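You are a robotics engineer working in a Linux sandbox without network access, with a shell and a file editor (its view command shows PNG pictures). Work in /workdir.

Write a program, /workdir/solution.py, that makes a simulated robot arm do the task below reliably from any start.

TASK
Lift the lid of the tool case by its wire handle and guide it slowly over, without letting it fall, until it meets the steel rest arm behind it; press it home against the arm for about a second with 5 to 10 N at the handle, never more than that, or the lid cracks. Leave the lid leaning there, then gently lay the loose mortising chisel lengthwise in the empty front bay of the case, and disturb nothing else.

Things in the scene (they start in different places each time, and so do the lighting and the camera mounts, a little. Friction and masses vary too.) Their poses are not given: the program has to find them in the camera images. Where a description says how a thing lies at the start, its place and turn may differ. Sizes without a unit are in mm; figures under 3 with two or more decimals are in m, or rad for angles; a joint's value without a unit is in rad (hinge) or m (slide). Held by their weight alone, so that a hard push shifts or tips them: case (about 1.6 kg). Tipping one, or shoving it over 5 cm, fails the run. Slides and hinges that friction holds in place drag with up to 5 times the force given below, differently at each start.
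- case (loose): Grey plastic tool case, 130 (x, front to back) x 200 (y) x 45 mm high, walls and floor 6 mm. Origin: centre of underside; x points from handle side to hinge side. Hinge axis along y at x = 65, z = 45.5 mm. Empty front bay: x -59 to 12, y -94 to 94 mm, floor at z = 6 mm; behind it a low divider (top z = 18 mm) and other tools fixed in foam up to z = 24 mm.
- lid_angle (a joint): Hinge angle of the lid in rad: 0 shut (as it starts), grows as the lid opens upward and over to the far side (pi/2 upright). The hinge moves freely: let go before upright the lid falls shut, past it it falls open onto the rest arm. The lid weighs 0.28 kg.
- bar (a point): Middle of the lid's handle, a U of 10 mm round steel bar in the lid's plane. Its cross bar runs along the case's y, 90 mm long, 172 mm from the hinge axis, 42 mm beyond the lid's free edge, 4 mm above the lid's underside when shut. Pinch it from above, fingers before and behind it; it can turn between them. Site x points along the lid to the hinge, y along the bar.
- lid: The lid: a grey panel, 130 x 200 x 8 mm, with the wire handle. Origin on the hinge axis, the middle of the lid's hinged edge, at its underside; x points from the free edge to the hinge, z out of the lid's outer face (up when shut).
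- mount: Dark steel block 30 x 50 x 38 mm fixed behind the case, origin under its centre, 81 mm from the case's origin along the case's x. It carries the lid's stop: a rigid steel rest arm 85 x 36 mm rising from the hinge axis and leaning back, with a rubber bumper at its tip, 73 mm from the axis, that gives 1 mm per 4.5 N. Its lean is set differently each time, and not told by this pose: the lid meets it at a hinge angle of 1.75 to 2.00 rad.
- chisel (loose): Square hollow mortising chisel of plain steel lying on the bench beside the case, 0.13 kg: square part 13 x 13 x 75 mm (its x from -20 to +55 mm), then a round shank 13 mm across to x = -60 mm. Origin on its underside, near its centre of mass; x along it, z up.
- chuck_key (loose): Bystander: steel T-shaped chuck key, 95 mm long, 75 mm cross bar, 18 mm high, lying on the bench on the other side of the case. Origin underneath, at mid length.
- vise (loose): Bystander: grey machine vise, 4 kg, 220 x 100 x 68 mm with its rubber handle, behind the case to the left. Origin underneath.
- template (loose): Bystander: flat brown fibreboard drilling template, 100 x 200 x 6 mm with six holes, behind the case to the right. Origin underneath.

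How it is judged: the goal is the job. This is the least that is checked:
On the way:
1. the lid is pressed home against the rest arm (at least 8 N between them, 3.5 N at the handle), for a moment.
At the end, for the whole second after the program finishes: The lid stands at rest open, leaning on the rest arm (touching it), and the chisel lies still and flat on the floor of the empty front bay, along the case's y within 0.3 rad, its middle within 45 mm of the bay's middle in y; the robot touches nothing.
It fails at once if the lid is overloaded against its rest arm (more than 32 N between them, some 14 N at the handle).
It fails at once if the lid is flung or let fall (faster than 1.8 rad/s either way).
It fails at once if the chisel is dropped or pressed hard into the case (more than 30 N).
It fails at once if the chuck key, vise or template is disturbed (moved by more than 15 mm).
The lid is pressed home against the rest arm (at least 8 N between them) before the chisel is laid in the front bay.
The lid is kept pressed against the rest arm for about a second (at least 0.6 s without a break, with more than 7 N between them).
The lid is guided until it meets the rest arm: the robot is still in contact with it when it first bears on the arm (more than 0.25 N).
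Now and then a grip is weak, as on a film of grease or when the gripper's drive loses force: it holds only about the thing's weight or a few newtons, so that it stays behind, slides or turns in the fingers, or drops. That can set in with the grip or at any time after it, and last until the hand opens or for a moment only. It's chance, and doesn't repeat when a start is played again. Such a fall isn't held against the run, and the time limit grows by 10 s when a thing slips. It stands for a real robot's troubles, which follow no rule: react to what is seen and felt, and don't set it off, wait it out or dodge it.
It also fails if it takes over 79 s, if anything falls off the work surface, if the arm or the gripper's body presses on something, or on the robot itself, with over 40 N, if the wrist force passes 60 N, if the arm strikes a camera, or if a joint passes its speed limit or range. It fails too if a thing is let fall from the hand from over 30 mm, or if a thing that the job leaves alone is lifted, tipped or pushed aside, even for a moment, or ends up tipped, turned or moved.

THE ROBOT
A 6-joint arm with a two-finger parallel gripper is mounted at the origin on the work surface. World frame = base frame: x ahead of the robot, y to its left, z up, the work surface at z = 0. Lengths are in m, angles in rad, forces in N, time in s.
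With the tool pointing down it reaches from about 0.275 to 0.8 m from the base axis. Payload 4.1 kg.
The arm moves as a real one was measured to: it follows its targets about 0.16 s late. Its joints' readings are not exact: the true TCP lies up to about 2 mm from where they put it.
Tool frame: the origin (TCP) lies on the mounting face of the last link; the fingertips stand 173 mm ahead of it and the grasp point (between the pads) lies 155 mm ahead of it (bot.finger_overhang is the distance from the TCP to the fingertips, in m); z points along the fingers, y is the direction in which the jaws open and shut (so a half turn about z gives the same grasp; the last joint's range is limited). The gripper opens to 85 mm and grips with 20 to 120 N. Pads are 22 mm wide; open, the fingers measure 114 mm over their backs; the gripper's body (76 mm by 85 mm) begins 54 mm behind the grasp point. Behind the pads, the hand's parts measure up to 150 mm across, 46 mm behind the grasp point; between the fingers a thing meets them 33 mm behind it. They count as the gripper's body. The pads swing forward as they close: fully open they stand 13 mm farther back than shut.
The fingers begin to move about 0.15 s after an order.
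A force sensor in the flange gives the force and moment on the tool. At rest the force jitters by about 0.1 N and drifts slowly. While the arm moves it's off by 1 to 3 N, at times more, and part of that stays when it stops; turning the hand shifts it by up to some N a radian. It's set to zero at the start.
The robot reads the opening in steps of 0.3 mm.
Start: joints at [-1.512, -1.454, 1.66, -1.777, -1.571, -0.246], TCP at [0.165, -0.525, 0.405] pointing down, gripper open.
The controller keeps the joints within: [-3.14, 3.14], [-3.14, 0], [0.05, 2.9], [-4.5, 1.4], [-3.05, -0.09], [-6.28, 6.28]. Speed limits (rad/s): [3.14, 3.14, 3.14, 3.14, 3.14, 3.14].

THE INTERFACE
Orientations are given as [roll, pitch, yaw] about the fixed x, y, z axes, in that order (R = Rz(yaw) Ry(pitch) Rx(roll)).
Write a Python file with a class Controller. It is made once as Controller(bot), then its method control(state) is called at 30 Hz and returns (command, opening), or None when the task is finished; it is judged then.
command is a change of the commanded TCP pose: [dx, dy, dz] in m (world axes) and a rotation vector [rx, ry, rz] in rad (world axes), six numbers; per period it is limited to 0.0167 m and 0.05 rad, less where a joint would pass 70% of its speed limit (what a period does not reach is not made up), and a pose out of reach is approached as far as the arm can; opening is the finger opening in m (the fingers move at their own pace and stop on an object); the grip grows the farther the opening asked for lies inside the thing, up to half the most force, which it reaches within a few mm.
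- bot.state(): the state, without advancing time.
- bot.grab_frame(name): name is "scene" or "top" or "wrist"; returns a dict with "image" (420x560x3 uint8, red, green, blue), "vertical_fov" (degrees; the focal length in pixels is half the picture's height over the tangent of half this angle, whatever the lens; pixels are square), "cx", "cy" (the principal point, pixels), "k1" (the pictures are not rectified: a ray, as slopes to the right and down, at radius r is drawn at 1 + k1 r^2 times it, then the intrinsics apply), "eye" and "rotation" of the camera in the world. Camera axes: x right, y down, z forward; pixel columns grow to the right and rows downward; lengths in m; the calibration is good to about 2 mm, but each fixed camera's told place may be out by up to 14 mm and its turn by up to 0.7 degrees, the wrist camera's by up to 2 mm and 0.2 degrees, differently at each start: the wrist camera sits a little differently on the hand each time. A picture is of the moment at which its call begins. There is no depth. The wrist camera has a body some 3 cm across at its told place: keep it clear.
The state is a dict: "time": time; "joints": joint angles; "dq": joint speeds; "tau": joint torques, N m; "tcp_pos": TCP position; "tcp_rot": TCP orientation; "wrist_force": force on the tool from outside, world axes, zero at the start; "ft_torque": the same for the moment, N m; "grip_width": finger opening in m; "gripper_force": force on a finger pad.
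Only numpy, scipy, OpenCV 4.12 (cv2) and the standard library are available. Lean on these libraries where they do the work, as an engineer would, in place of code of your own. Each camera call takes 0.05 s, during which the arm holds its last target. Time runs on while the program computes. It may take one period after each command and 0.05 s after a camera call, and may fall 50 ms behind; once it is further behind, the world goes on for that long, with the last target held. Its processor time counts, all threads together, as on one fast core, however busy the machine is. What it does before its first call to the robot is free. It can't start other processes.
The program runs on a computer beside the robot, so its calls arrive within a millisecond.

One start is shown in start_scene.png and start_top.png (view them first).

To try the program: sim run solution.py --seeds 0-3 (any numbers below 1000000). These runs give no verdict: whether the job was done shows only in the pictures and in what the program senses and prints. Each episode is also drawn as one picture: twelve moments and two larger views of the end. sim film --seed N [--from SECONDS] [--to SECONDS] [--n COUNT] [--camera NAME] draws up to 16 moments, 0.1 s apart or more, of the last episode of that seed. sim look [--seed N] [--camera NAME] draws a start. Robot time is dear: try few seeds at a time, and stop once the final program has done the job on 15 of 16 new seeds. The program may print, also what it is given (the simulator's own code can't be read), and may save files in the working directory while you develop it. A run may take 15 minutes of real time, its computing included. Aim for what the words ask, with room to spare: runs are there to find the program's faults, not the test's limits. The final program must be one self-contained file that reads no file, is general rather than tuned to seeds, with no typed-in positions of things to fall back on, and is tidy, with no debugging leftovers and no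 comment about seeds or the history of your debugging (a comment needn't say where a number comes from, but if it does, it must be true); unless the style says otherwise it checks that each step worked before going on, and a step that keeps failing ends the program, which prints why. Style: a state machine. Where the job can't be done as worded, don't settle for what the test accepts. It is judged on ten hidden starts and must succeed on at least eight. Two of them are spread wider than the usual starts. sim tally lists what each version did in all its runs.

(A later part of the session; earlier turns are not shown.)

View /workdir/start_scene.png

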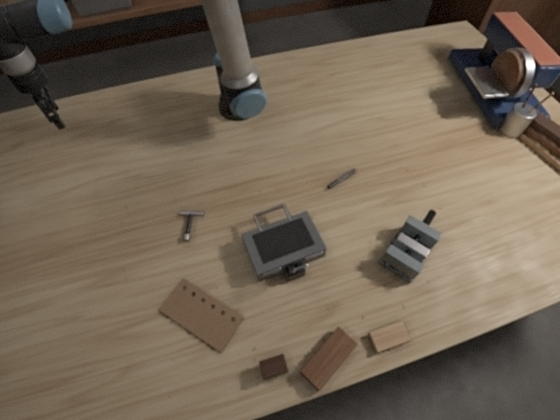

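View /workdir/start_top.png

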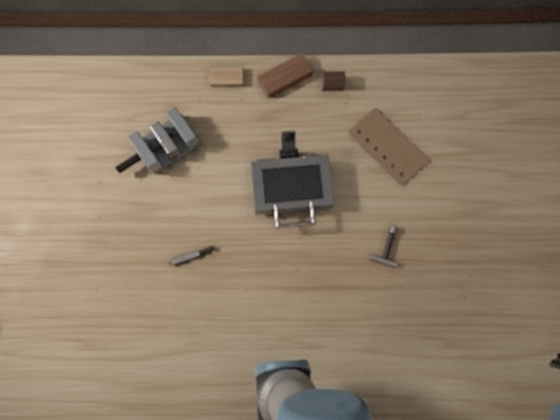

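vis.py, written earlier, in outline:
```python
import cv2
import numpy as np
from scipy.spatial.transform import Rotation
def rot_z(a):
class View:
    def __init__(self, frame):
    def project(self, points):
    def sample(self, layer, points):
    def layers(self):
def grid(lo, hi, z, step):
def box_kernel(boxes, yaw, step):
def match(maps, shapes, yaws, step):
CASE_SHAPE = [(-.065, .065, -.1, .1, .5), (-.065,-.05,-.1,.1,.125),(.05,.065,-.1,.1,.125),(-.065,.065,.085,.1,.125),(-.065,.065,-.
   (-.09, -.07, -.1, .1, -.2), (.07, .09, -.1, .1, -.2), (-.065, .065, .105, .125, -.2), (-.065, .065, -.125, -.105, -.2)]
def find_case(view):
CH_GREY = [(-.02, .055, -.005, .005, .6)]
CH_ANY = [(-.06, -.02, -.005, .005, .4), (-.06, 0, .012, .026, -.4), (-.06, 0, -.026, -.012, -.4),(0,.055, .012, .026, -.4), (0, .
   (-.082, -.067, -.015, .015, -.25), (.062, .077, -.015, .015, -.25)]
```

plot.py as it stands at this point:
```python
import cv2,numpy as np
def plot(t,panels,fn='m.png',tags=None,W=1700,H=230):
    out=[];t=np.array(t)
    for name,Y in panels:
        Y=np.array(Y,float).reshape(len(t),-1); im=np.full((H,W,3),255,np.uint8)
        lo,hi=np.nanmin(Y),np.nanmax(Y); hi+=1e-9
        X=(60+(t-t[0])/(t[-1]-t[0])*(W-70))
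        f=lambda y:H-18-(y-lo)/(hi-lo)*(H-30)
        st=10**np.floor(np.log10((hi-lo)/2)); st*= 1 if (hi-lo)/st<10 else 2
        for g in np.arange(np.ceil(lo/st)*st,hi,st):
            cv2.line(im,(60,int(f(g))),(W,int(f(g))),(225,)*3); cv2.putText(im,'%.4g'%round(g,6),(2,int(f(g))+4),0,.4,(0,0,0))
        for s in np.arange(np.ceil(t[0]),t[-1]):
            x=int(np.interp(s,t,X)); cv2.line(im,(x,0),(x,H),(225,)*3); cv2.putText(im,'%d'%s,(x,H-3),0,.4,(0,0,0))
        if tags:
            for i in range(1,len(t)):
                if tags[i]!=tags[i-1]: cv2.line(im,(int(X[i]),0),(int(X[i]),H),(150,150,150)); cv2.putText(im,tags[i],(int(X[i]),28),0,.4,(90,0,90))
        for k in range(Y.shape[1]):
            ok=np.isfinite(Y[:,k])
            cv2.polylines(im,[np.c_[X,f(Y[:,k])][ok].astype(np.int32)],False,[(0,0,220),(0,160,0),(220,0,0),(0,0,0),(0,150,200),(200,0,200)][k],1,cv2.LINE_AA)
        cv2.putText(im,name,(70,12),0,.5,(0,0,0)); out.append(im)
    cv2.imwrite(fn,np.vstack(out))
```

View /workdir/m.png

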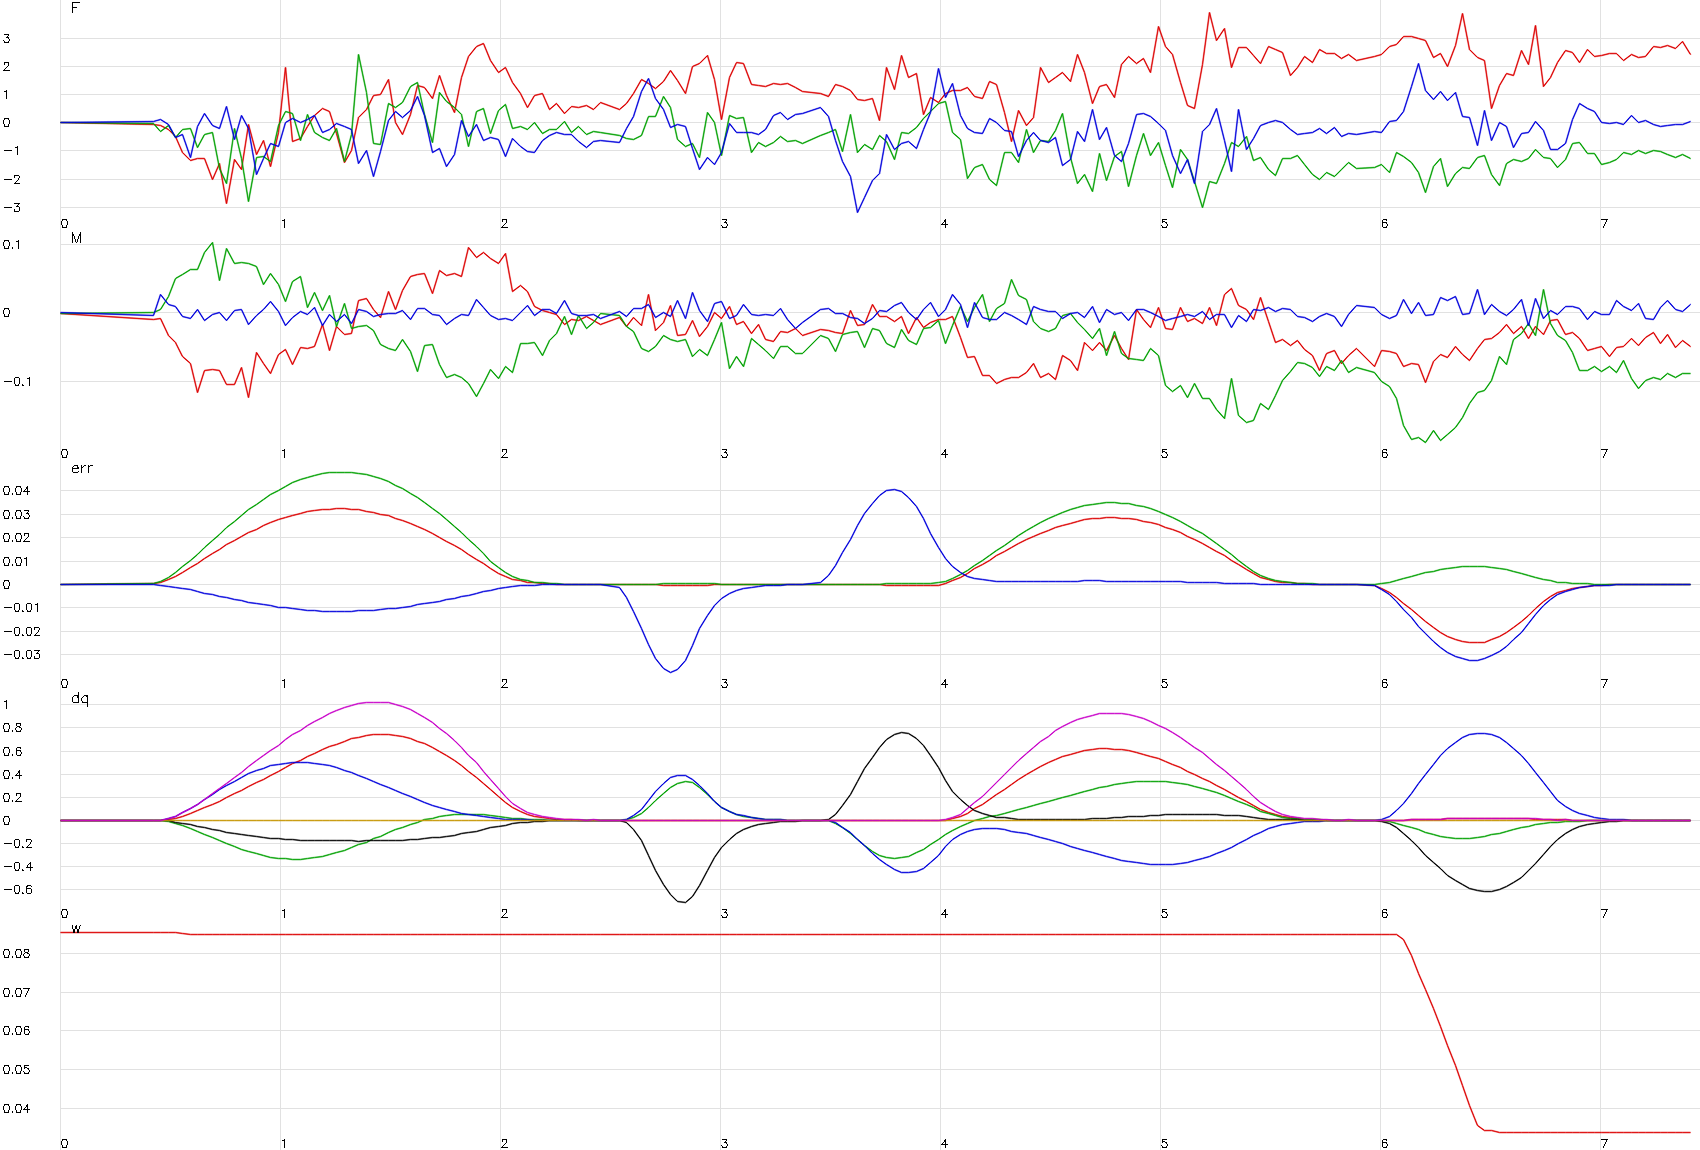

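```bash
cd /workdir; cat > vis.py <<'E'
"""Open the tool case, press its lid home against the rest arm, and lay the chisel in the front bay."""
from collections import deque, namedtuple

import cv2
import numpy as np
from scipy.optimize import minimize
from scipy.spatial.transform import Rotation

cv2.setNumThreads(1)

DT = 1 / 30
UP = np.array([0.0, 0.0, 1.0])

# The hand.
GRASP_DEPTH = 0.155
TIP_DEPTH = 0.173

# The case, in its own frame.
HINGE = np.array([0.065, 0.0, 0.0455])
LID_TOP = 0.0535
BAR_RADIUS = 0.172
BAR_LEAD = 0.004 / BAR_RADIUS
BAR_SIZE = 0.010
CHISEL_SIZE = 0.013

Pose = namedtuple("Pose", "xy yaw score")


def rot_z(angle):
    c, s = np.cos(angle), np.sin(angle)
    return np.array([[c, -s, 0.0], [s, c, 0.0], [0.0, 0.0, 1.0]])


def to_world(pose, points):
    return np.asarray(points) @ rot_z(pose.yaw).T + [*pose.xy, 0.0]


def to_local(pose, points):
    return (np.asarray(points) - [*pose.xy, 0.0]) @ rot_z(pose.yaw)


# ---------------------------------------------------------------- vision

class View:
    """A picture with its camera model, split into layers that tell things from the wooden bench."""

    def __init__(self, frame):
        image = frame["image"]
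        self.eye = np.asarray(frame["eye"], float)
        self.rot = Rotation.from_euler("xyz", frame["rotation"]).as_matrix()
        self.focal = 0.5 * image.shape[0] / np.tan(np.radians(frame["vertical_fov"]) / 2)
        self.centre = np.array([frame["cx"], frame["cy"]])
        self.k1 = frame["k1"]

        # Wood stays warm in colour in light and in shadow; plastic and steel are neutral.
        rgb = cv2.GaussianBlur(image.astype(np.float32), (0, 0), 0.7) + 4
        warmth = np.log(rgb[..., 0] / rgb[..., 2])
        warmth /= np.percentile(warmth[::4, ::4], 70)
        light = rgb.mean(-1)
        light /= np.median(light[warmth > 0.85])
        grey = np.clip((0.85 - warmth) / 0.45, 0, 1)
        dark = np.clip((0.62 - light) / 0.2, 0, 1)
        self.layers = {"light": light, "grey": grey, "thing": np.maximum(grey, dark)}

    def project(self, points):
        p = (points - self.eye) @ self.rot
        slope = p[..., :2] / p[..., 2:]
        r2 = np.minimum((slope ** 2).sum(-1, keepdims=True), 1.0)
        return self.centre + self.focal * slope * (1 + self.k1 * r2)

    def sample(self, layer, points):
        """The layer's values at a two-dimensional array of world points."""
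        uv = self.project(points).astype(np.float32)
        return cv2.remap(self.layers[layer], uv, None, cv2.INTER_LINEAR, borderMode=cv2.BORDER_REPLICATE)


# A pattern is a list of level patches in a thing's frame. Its score is the weighted sum of their mean values.
Patch = namedtuple("Patch", "layer x0 x1 y0 y1 z weight")


def outline(layer, x0, x1, y0, y1, z, near, far, weight):
    """Four strips along a rectangle's sides, from `near` to `far` outside it (negative: inside)."""
    return [Patch(layer, x0 - far, x0 - near, y0, y1, z, weight / 4),
            Patch(layer, x1 + near, x1 + far, y0, y1, z, weight / 4),
            Patch(layer, x0, x1, y0 - far, y0 - near, z, weight / 4),
            Patch(layer, x0, x1, y1 + near, y1 + far, z, weight / 4)]


LID = ("grey", -0.065, 0.065, -0.1, 0.1, LID_TOP)
CASE_ROUGH = [Patch(*LID, 0.5)] + outline(*LID, -0.015, 0, 0.5) + outline(*LID, 0.005, 0.025, -0.8)
CASE_FINE = outline(*LID, -0.004, 0, 1) + outline(*LID, 0, 0.004, -1) + [
    Patch("grey", -0.112, -0.102, -0.04, 0.04, 0.0495, 0.3),
    Patch("grey", -0.116, -0.112, -0.04, 0.04, 0.0495, -0.15),
    Patch("grey", -0.102, -0.098, -0.04, 0.04, 0.0495, -0.15)]


def chisel_rough(z):
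    flanks = [Patch("thing", x0, x1, y0, y1, z, -0.4)
              for x0, x1 in ((-0.06, 0), (0, 0.055)) for y0, y1 in ((0.012, 0.026), (-0.026, -0.012))]
    return flanks + [Patch("grey", -0.02, 0.055, -0.005, 0.005, z, 0.6),
                     Patch("thing", -0.06, -0.02, -0.005, 0.005, z, 0.4),
                     Patch("thing", -0.082, -0.067, -0.015, 0.015, z, -0.25),
                     Patch("thing", 0.062, 0.077, -0.015, 0.015, z, -0.25)]


def chisel_fine(z):
    return [Patch("grey", -0.02, 0.055, -0.0065, 0.0065, z, 0.7),
            Patch("grey", -0.06, -0.02, -0.0065, 0.0065, z, 0.3),
            Patch("grey", -0.06, 0.055, 0.0065, 0.012, z, -0.5),
            Patch("grey", -0.06, 0.055, -0.012, -0.0065, z, -0.5),
            Patch("grey", -0.06, -0.052, -0.005, 0.005, z, 0.1),
            Patch("grey", -0.068, -0.06, -0.005, 0.005, z, -0.1),
            Patch("grey", 0.047, 0.055, -0.005, 0.005, z, 0.1),
            Patch("grey", 0.055, 0.063, -0.005, 0.005, z, -0.1)]


def pattern_kernel(patches, yaw, step):
    reach = max(np.hypot(max(-p.x0, p.x1), max(-p.y0, p.y1)) for p in patches)
    n = int(reach / step) + 1
    i, j = np.mgrid[-n:n + 1, -n:n + 1] * step
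    u, v = i * np.cos(yaw) + j * np.sin(yaw), j * np.cos(yaw) - i * np.sin(yaw)
    kernel = np.zeros(u.shape, np.float32)
    for p in patches:
        cover = (np.clip(np.minimum(u - p.x0, p.x1 - u) / step + 0.5, 0, 1)
                 * np.clip(np.minimum(v - p.y0, p.y1 - v) / step + 0.5, 0, 1))
        kernel += p.weight * cover / cover.sum()
    return kernel


def search(view, pattern, centre, half_size, yaws, step, allowed=None, count=1):
    """Slide and turn a pattern over a level region; return its best poses, well apart from each other."""
    axes = [np.arange(c - h, c + h, step) for c, h in zip(centre, half_size)]
    points = np.stack(np.meshgrid(*axes, [pattern[0].z], indexing="ij"), -1)[:, :, 0]
    maps = {layer: view.sample(layer, points) for layer in {p.layer for p in pattern}}
    scores = np.array([
        sum(cv2.filter2D(values, -1, pattern_kernel([p for p in pattern if p.layer == layer], yaw, step))
            for layer, values in maps.items())
        for yaw in yaws])
    best = scores.max(0)
    if allowed:
        best[~allowed(points)] = -np.inf
    poses = []
    for _ in range(count):
        i, j = np.unravel_index(best.argmax(), best.shape)
        poses.append(Pose(points[i, j, :2], yaws[scores[:, i, j].argmax()], float(best[i, j])))
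        best[np.linalg.norm(points - points[i, j], axis=-1) < 0.07] = -np.inf
    return poses


def scorer(view, pattern):
    """A function giving the pattern's score at a pose."""
    groups = []
    t = (np.arange(12) + 0.5) / 12
    for layer in {p.layer for p in pattern}:
        patches = [p for p in pattern if p.layer == layer]
        points = [np.stack(np.meshgrid(p.x0 + t * (p.x1 - p.x0), p.y0 + t * (p.y1 - p.y0), [p.z]), -1).reshape(-1, 3)
                  for p in patches]
        groups.append((layer, np.array(points), np.array([p.weight for p in patches])))
    return lambda pose: float(sum(view.sample(layer, to_world(pose, points)).mean(1) @ weights
                                  for layer, points, weights in groups))


def refine(view, pattern, pose):
    """Climb from a pose to the nearest peak of the pattern's score."""
    score = scorer(view, pattern)

    def moved(d):
        return Pose(pose.xy + 0.002 * d[:2], pose.yaw + 0.03 * d[2], 0.0)

    fit = minimize(lambda d: -score(moved(d)), np.zeros(3), method="Nelder-Mead",
                   options={"initial_simplex": np.vstack([np.zeros(3), np.eye(3)]), "xatol": 0.03, "fatol": 0.002})
    return moved(fit.x)._replace(score=-fit.fun)


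def measure_case(view, guess):
    rough, = search(view, CASE_ROUGH, guess.xy, (0.17, 0.17), guess.yaw + np.linspace(-0.15, 0.15, 11), 0.003,
                    lambda p: np.linalg.norm(p[..., :2] - guess.xy, axis=-1) < 0.04)
    return refine(view, CASE_FINE, rough)


def measure_chisel(view, guess, floor=0.0):
    z = floor + 0.009
    turns = np.linspace(-0.3, 0.3, 7)
    rough, = search(view, chisel_rough(z), guess.xy, (0.12, 0.12), guess.yaw + np.r_[turns, turns + np.pi], 0.002,
                    lambda p: np.linalg.norm(p[..., :2] - guess.xy, axis=-1) < 0.04)
    fine = refine(view, chisel_fine(z), rough)
    return fine._replace(score=scorer(view, chisel_rough(z))(fine))
E
cat > t4.py <<'E'
from vis import *
import pickle,glob,time
R=[]
for f in sorted(glob.glob('d/q_*'))[-3:]:
    F,L=pickle.load(open(f,'rb')); c,y,ch=F['c']; row=[]
    for k in ('ch1','ch2','case1'):
        v=View(F[k]); t=time.process_time()
        if k=='case1':
            p=measure_case(v,Pose(c,y,0)); Ps=[[[-.065,-.1,.0535],[.065,-.1,.0535],[.065,.1,.0535],[-.065,.1,.0535]],[[-.107,-.045,.0495],[-.107,.045,.0495]]]
        else:
            p=measure_chisel(v,Pose(*ch[0])); Ps=[[[-.02,-.0065,.013],[.055,-.0065,.013],[.055,.0065,.013],[-.02,.0065,.013]],[[-.06,0,.0065],[-.02,0,.0065]]]
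        print(k,p,time.process_time()-t)
        im=F[k]['image'][...,::-1].copy()
        for P in Ps: cv2.polylines(im,[(v.project(to_world(p,P))*16).astype(int)],True,(0,255,0),1,cv2.LINE_AA,4)
        row.append(np.vstack([im[:330],cv2.cvtColor((v.layers['grey']*255).astype(np.uint8),cv2.COLOR_GRAY2BGR)[:330]]))
    R.append(np.hstack(row))
cv2.imwrite('m.png',np.vstack(R))
E
python3 t4.py
```

View /workdir/m.png

```text
ch1 Pose(xy=array([ 0.37724616, -0.21081227]), yaw=np.float64(1.6129635181230342), score=0.9989670360373566) 0.08886704299999981
ch2 Pose(xy=array([ 0.37746144, -0.21038484]), yaw=np.float64(1.6134654005663314), score=0.992036484577693) 0.08589906999999997
case1 Pose(xy=array([ 0.57312945, -0.01000456]), yaw=np.float64(-0.2846355003096329), score=np.float64(0.8626689590513706)) 0.05403857099999998
ch1 Pose(xy=array([ 0.44222172, -0.2297408 ]), yaw=np.float64(0.2245127793242736), score=0.9690018497407437) 0.09284084800000003
ch2 Pose(xy=array([ 0.44322827, -0.22950713]), yaw=np.float64(0.22001121497755977), score=0.9563462094782152) 0.09502358000000011
case1 Pose(xy=array([0.58546582, 0.05867523]), yaw=np.float64(-0.24098710697377482), score=np.float64(0.8503428619354962)) 0.0510643930000001
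ch1 Pose(xy=array([ 0.47441152, -0.38498564]), yaw=np.float64(-2.3061138329384585), score=0.9950237029697746) 0.086688082
ch2 Pose(xy=array([ 0.47476214, -0.38460889]), yaw=np.float64(-2.3016337876692474), score=0.9979582036146895) 0.0881672389999999
case1 Pose(xy=array([0.58490493, 0.11834292]), yaw=np.float64(0.27358493876963136), score=np.float64(0.719989917986095)) 0.053029728999999914
```

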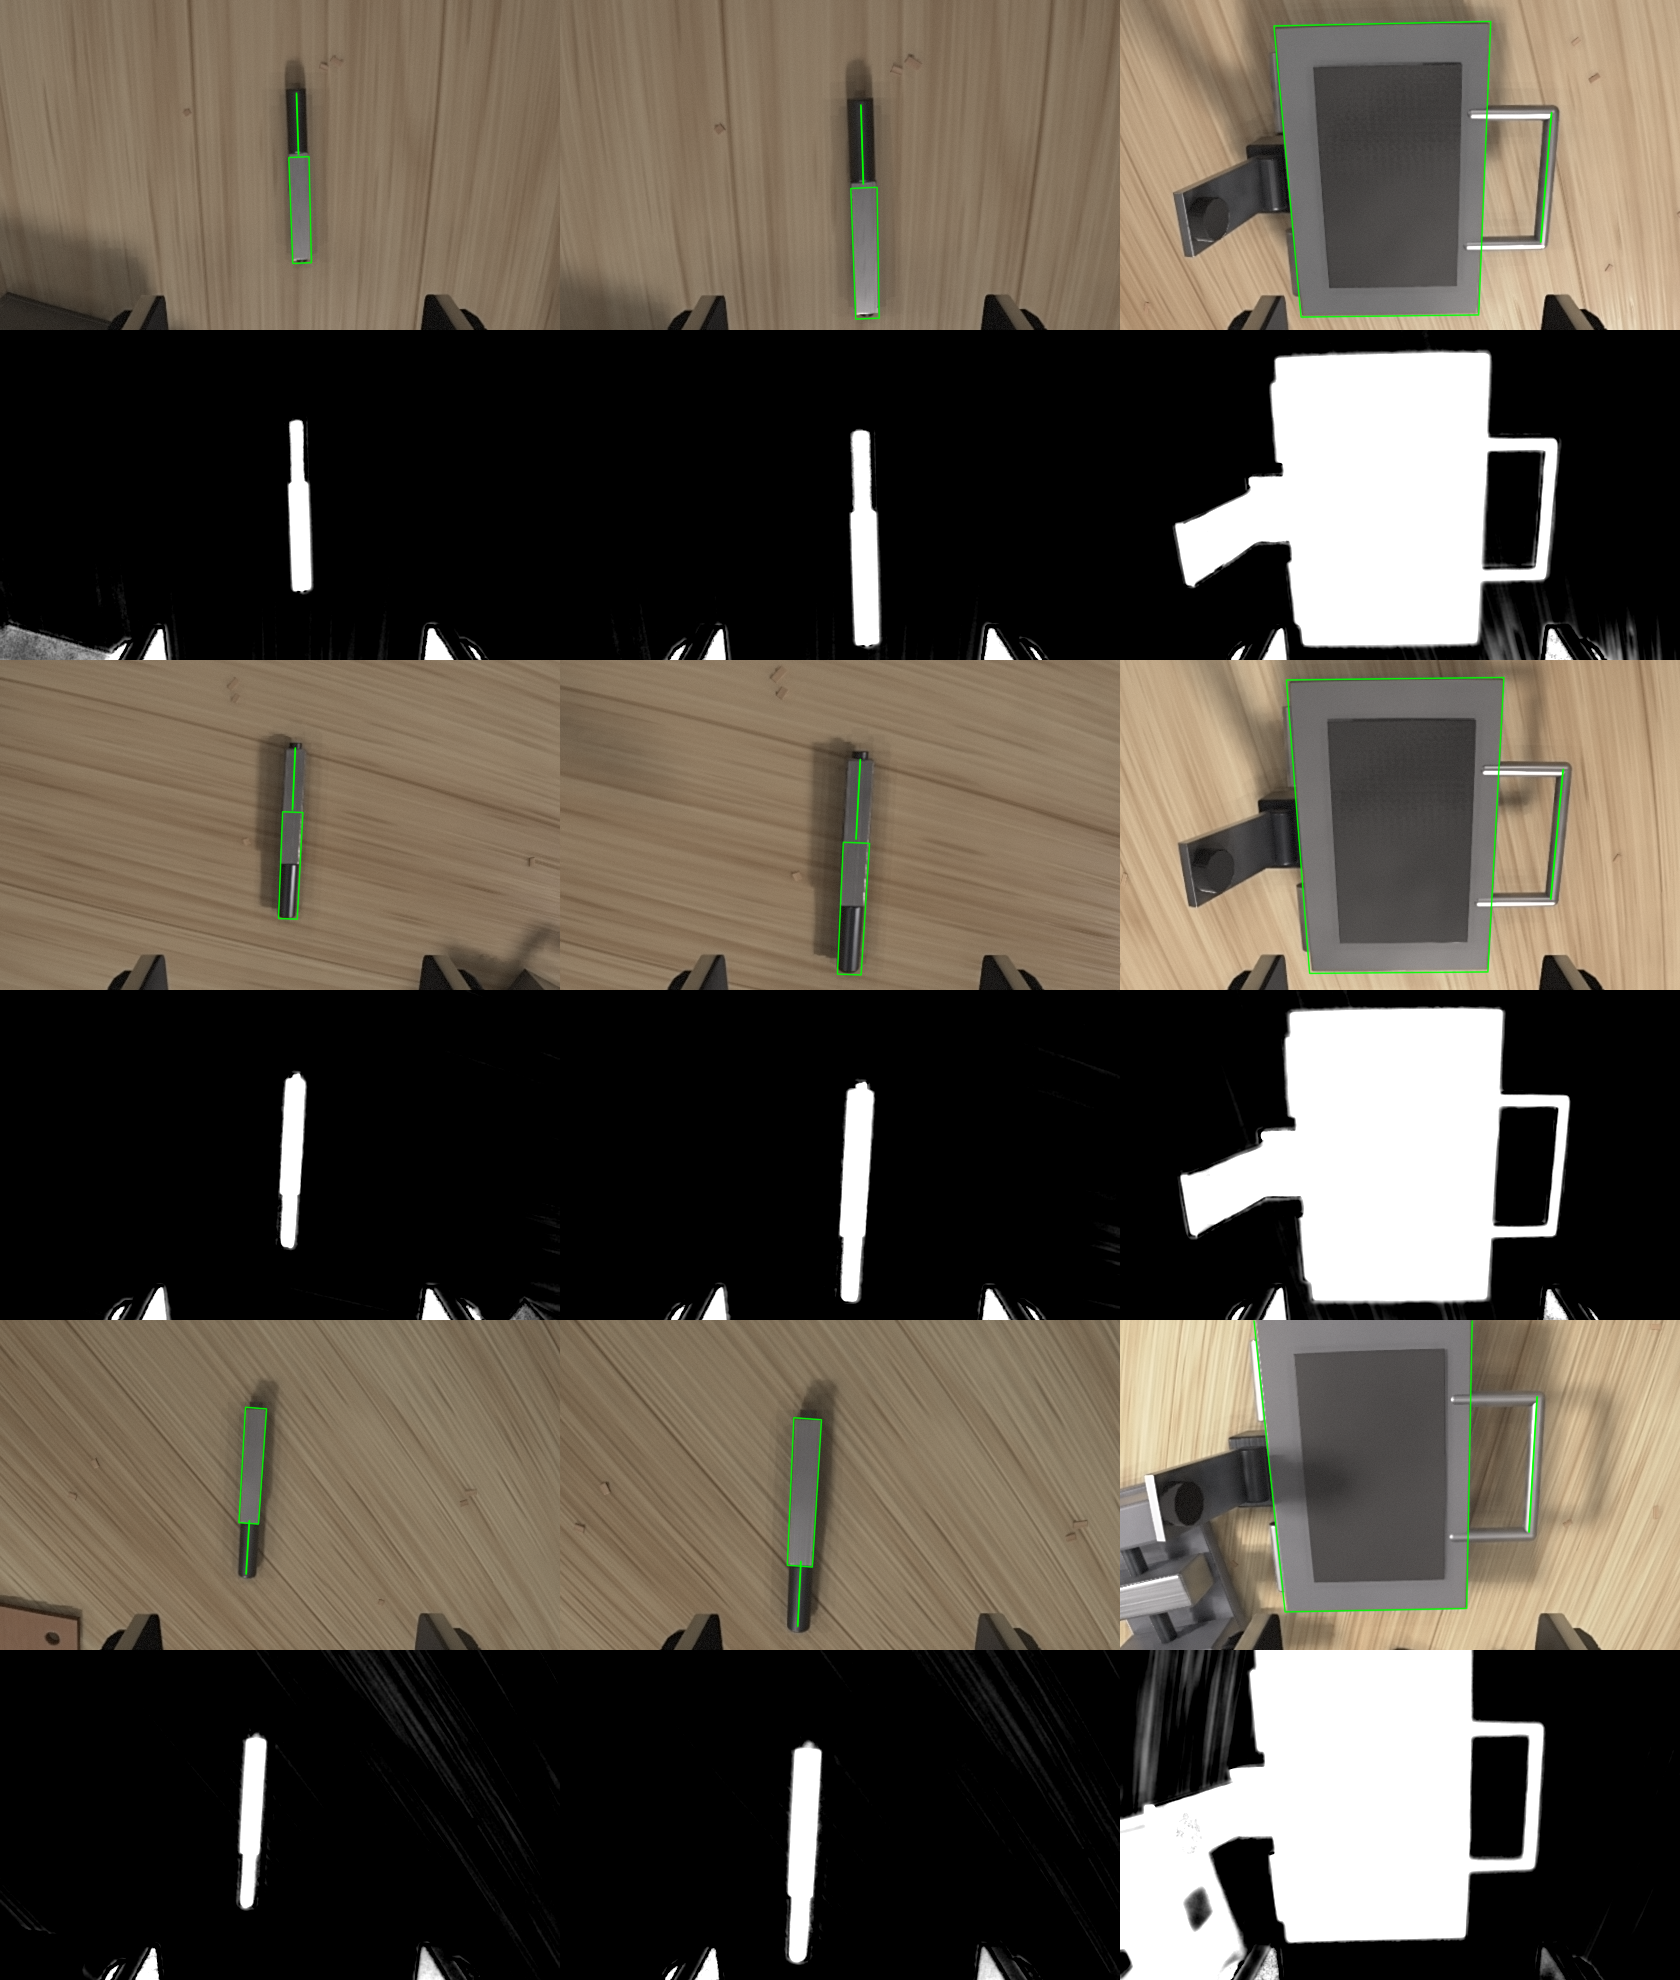

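```bash
cd /workdir; python3 - <<'E'
s=open('vis.py').read()
s=s.replace('''    turns = np.linspace(-0.3, 0.3, 7)
    rough, = search(view, chisel_rough(z), guess.xy, (0.12, 0.12), guess.yaw + np.r_[turns, turns + np.pi], 0.002,
                    lambda p: np.linalg.norm(p[..., :2] - guess.xy, axis=-1) < 0.04)
    fine = refine(view, chisel_fine(z), rough)
''','''    rough, = search(view, chisel_rough(z), guess.xy, (0.12, 0.12), guess.yaw + np.linspace(-0.3, 0.3, 7), 0.002,
                    lambda p: np.linalg.norm(p[..., :2] - guess.xy, axis=-1) < 0.04)
    fine = refine(view, chisel_fine(z), rough)
    blade_brighter = scorer(view, [Patch("light", 0.02, 0.05, -0.005, 0.005, z, 1),
                                   Patch("light", -0.055, -0.025, -0.005, 0.005, z, -1)])
    if blade_brighter(fine) < 0:
        fine = refine(view, chisel_fine(z), Pose(to_world(fine, [-0.005, 0, 0])[:2], fine.yaw + np.pi, 0.0))
''')
open('vis.py','w').write(s)
E
cat > ctl.py <<'E'


def wrap(angle):
    return (angle + np.pi) % (2 * np.pi) - np.pi


class Controller:
    def __init__(self, bot):
        self.bot = bot
        self.state = bot.state()
        self.target = np.array(self.state["tcp_pos"]) - GRASP_DEPTH * UP
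        self.yaw = self.state["tcp_rot"][2]
        self.opening = 0.085
        self.forces = deque(maxlen=10)
        self.bias = np.zeros(3)
        self.name = ""
        self.machine = self.run()

    def control(self, state):
        self.state = state
        self.forces.append(np.array(state["wrist_force"]))
        target, yaw = self.target.copy(), self.yaw
        try:
            next(self.machine)
        except StopIteration:
            return None
        return np.r_[self.target - target, 0, 0, self.yaw - yaw], self.opening

    def force(self, n=3):
        return np.mean(list(self.forces)[-n:], axis=0) - self.bias

    def tare(self):
        self.bias = np.mean(list(self.forces)[-6:], axis=0)

    def wait(self, t):
        for _ in range(round(t / DT)):
            yield

    def move(self, goal, yaw=None, speed=0.35):
        start, yaw0 = self.target.copy(), self.yaw
        turn = 0 if yaw is None else yaw - yaw0
        n = int(max(np.pi / 2 * np.linalg.norm(goal - start) / speed, np.pi / 2 * abs(turn) / 1.3, 0.4) / DT) + 1
        for s in 0.5 - 0.5 * np.cos(np.linspace(0, np.pi, n + 1)[1:]):
            self.target, self.yaw = start + s * (goal - start), yaw0 + s * turn
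            yield

    def look(self, name):
        return View(self.bot.grab_frame(name))

    def bar(self, a, r=0):
        a += BAR_LEAD
        return to_world(self.case, HINGE + (BAR_RADIUS + r) * np.array([-np.cos(a), 0, np.sin(a)]))

    def axes(self, a):
        a += BAR_LEAD
        return np.array([[np.sin(a), 0, np.cos(a)], [0, 1, 0], [-np.cos(a), 0, np.sin(a)]]) @ rot_z(self.case.yaw).T

    def run(self):
        v = self.look("top")
        c, = search(v, CASE_ROUGH, (0.575, 0), (0.3, 0.42), np.arange(-1, 1.01, 0.08), 0.006)
        ch = search(v, chisel_rough(.009), (0.5, 0), (0.3, 0.57), np.arange(-np.pi, np.pi, np.pi / 20), 0.003,
                    lambda p: np.linalg.norm(p[..., :2], axis=-1) > 0.27, 3)
        yield from self.move(to_world(c, [-0.02, -0.005, 0.24]), c.yaw - np.pi / 2, 0.45)
        yield from self.wait(0.45)
        self.case = c = measure_case(self.look("wrist"), c)
        print(c)
        self.opening = 0.03
        self.name = "down"
        yield from self.move(self.bar(0) + 0.04 * UP, c.yaw - np.pi / 2)
        yield from self.move(self.bar(0), speed=0.1)
        yield from self.wait(0.6)
        self.tare()
        self.name = "close"
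        for o in (0.014, 0.011, 0.010, 0.009, 0.008):
            self.opening = o
            yield from self.wait(0.5)
            print(o, self.state["grip_width"], self.state["gripper_force"], self.force(6))
        self.name = "swing"
        self.angle = 0
        off = np.zeros(3)
        n = int(5 / DT)
        for s in 0.5 - 0.5 * np.cos(np.linspace(0, np.pi, n + 1)[1:]):
            self.angle = 1.66 * s
            f = self.axes(self.angle) @ self.force()
            off[2] += 0.001 * DT * (f[2] - np.clip(f[2], -1.5, 1.5))
            self.target = self.bar(self.angle, off[2])
            yield
        print("off", off)
        yield from self.wait(0.7)
        self.look("wrist")
        b0 = self.force(6) @ self.axes(self.angle)[0]
        self.name = "seek"
        while self.angle < 2.1:
            f = self.axes(self.angle) @ self.force()
            if b0 - f[0] > 6: break
            self.angle += (0.06 if b0 - f[0] < 2 else 0.03) * DT
            off[2] += 0.001 * DT * (f[2] - np.clip(f[2], -1.5, 1.5))
            self.target = self.bar(self.angle, off[2])
            yield
        self.name = "hold"
        print("angle", self.angle, off)
        yield from self.wait(1.2)
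        self.name = "back"
        for i in range(30):
            self.angle -= 0.045 / 30
            self.target = self.bar(self.angle, off[2])
            yield
        yield from self.wait(0.5)
        self.name = "open"
        self.opening = 0.03
        yield from self.wait(0.8)
        yield from self.move(self.target + 0.05 * UP, speed=0.15)
        self.name = "view"
        yield from self.move(to_world(c, [-0.04, 0, self.target[2]]))
        yield from self.move(to_world(c, [-0.03, 0, .2]))
        self.opening = 0.085
        yield from self.wait(0.8)
        self.look("wrist"); self.look("top"); self.look("scene")
E
cat > devtail.py <<'E'


import pickle as _pk, time as _tm
np.set_printoptions(precision=4, suppress=True, linewidth=200)
_Base = Controller
class Controller(_Base):
    def __init__(s, bot):
        s._log = []; s._fr = []
        s._fn = 'd/r_%d.pkl' % (_tm.time() * 1000)
        class B:
            finger_overhang = bot.finger_overhang
            def state(_): return bot.state()
            def grab_frame(_, n):
                f = bot.grab_frame(n); s._fr.append((n, s.state['time'], getattr(s,'name',''), f)); return f
        print(s._fn)
        super().__init__(B())
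    def control(s, st):
        try: r = super().control(st)
        except Exception:
            _pk.dump((s._fr, s._log), open(s._fn, 'wb')); raise
        s._log.append(dict(st, cmd=s.target.copy(), op=s.opening, tag=s.name, bias=s.bias.copy(), angle=getattr(s, 'angle', 0), case=tuple(getattr(s, 'case', None) or ()) ))
        if r is None or len(s._log) % 150 == 0: _pk.dump((s._fr, s._log), open(s._fn, 'wb'))
        return r
E
cat > pl.py <<'E'
import pickle,glob,sys
from plot import *
from vis import *
def load(a):
    return pickle.load(open(a if 'pkl' in a else sorted(glob.glob('d/r_*'))[int(a)],'rb'))
if __name__=='__main__':
    F,L=load(sys.argv[1])
    c=Pose(*[l['case'] for l in L if l['case']][-1])
    t0,t1=(float(sys.argv[2]),float(sys.argv[3])) if len(sys.argv)>2 else (0,999)
    L=[l for l in L if t0<=l['time']<=t1]
    g=lambda k:np.array([l[k] for l in L])
    Rz=rot_z(c.yaw); f=(g('wrist_force')-g('bias'))@Rz; m=g('ft_torque')@Rz
    p=to_local(c,g('tcp_pos')-.155*UP); d=p-HINGE; a=np.arctan2(d[:,2],-d[:,0])
    ft=f[:,0]*np.sin(a)+f[:,2]*np.cos(a); fr=-f[:,0]*np.cos(a)+f[:,2]*np.sin(a)
    plot(g('time'),[('F case xyz',f),('Ft Fr',np.c_[ft,fr]),('M/.155',m/.155),('angle',np.c_[a-BAR_LEAD]),('radius',np.clip(np.hypot(d[:,0],d[:,2]),.16,.185)),('z',p[:,2]),('w op',np.clip(np.c_[g('grip_width'),g('op')],0,.02)),('gf',g('gripper_force'))],tags=list(g('tag')),H=200)
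    I=[x[3]['image'][...,::-1] for x in F]
    I+= [I[0]*0]*(-len(I)%3)
    cv2.imwrite('m2.png',np.vstack([np.hstack(I[i:i+3]) for i in range(0,len(I),3)]))
E
cat vis.py ctl.py devtail.py > dev.py; sim run dev.py --seeds 0-1; python3 pl.py -2 3 99
```

View /workdir/m.png

View /workdir/m2.png

```text
seed 0: ran (33.38 s, 0.45 s of it while the program computed)
  peaks (forces smoothed over 0.04 s; joint_speed as a share of its limit): {'wrist_N': 8.81, 'joint_speed': 0.44}
  printed:
    d/r_1799214398076.pkl
    Pose(xy=array([ 0.573 , -0.0101]), yaw=np.float64(-0.28457393068741765), score=np.float64(0.8426021926105022))
    0.014 0.014062999999999999 0.0 [ 0.0612  0.0354 -0.0846]
    0.011 0.010905999999999999 0.7465799152851105 [ 1.5426 -0.0173 -1.1981]
    0.01 0.010045 1.9729873538017273 [ 4.1206 -0.5506 -1.9975]
    0.009 0.009184 14.53642800450325 [ 4.1453 -0.7105 -1.7829]
    0.008 0.00861 32.44649827480316 [ 4.2022 -0.643  -1.6856]
    off [0.     0.     0.0077]
    angle 2.1009999999999684 [0.     0.     0.0202]
seed 1: ran (33.17 s, 0.27 s of it while the program computed)
  peaks (forces smoothed over 0.04 s; joint_speed as a share of its limit): {'wrist_N': 10.38, 'joint_speed': 0.37}
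  printed:
    d/r_1799214398076.pkl
    Pose(xy=array([0.5844, 0.1193]), yaw=np.float64(0.2748516038135563), score=np.float64(0.8735459704883397))
    0.014 0.014062999999999999 0.0 [-0.1551 -0.0891  0.0038]
    0.011 0.011193 3.0337898433208466 [-6.1793 -1.6381  3.3186]
    0.01 0.010045 3.738899901509285 [-7.4829 -2.248   4.1217]
    0.009 0.009184 14.93910625576973 [-7.7458 -2.6495  4.8755]
    0.008 0.00861 32.95055329799652 [-8.2328 -2.7245  5.9625]
    off [0.     0.     0.0076]
    angle 2.100999999999971 [0.     0.     0.0178]
seed 0 drawn, picture: /workdir/pics/film_6_0.png
seed 1 drawn, picture: /workdir/pics/film_6_1.png
2 run
Traceback (most recent call last):
  File "/workdir/pl.py", line 7, in <module>
    F,L=load(sys.argv[1])
        ~~~~^^^^^^^^^^^^^
  File "/workdir/pl.py", line 5, in load
    return pickle.load(open(a if 'pkl' in a else sorted(glob.glob('d/r_*'))[int(a)],'rb'))
                                                 ~~~~~~~~~~~~~~~~~~~~~~~~~~^^^^^^^^
IndexError: list index out of range
```

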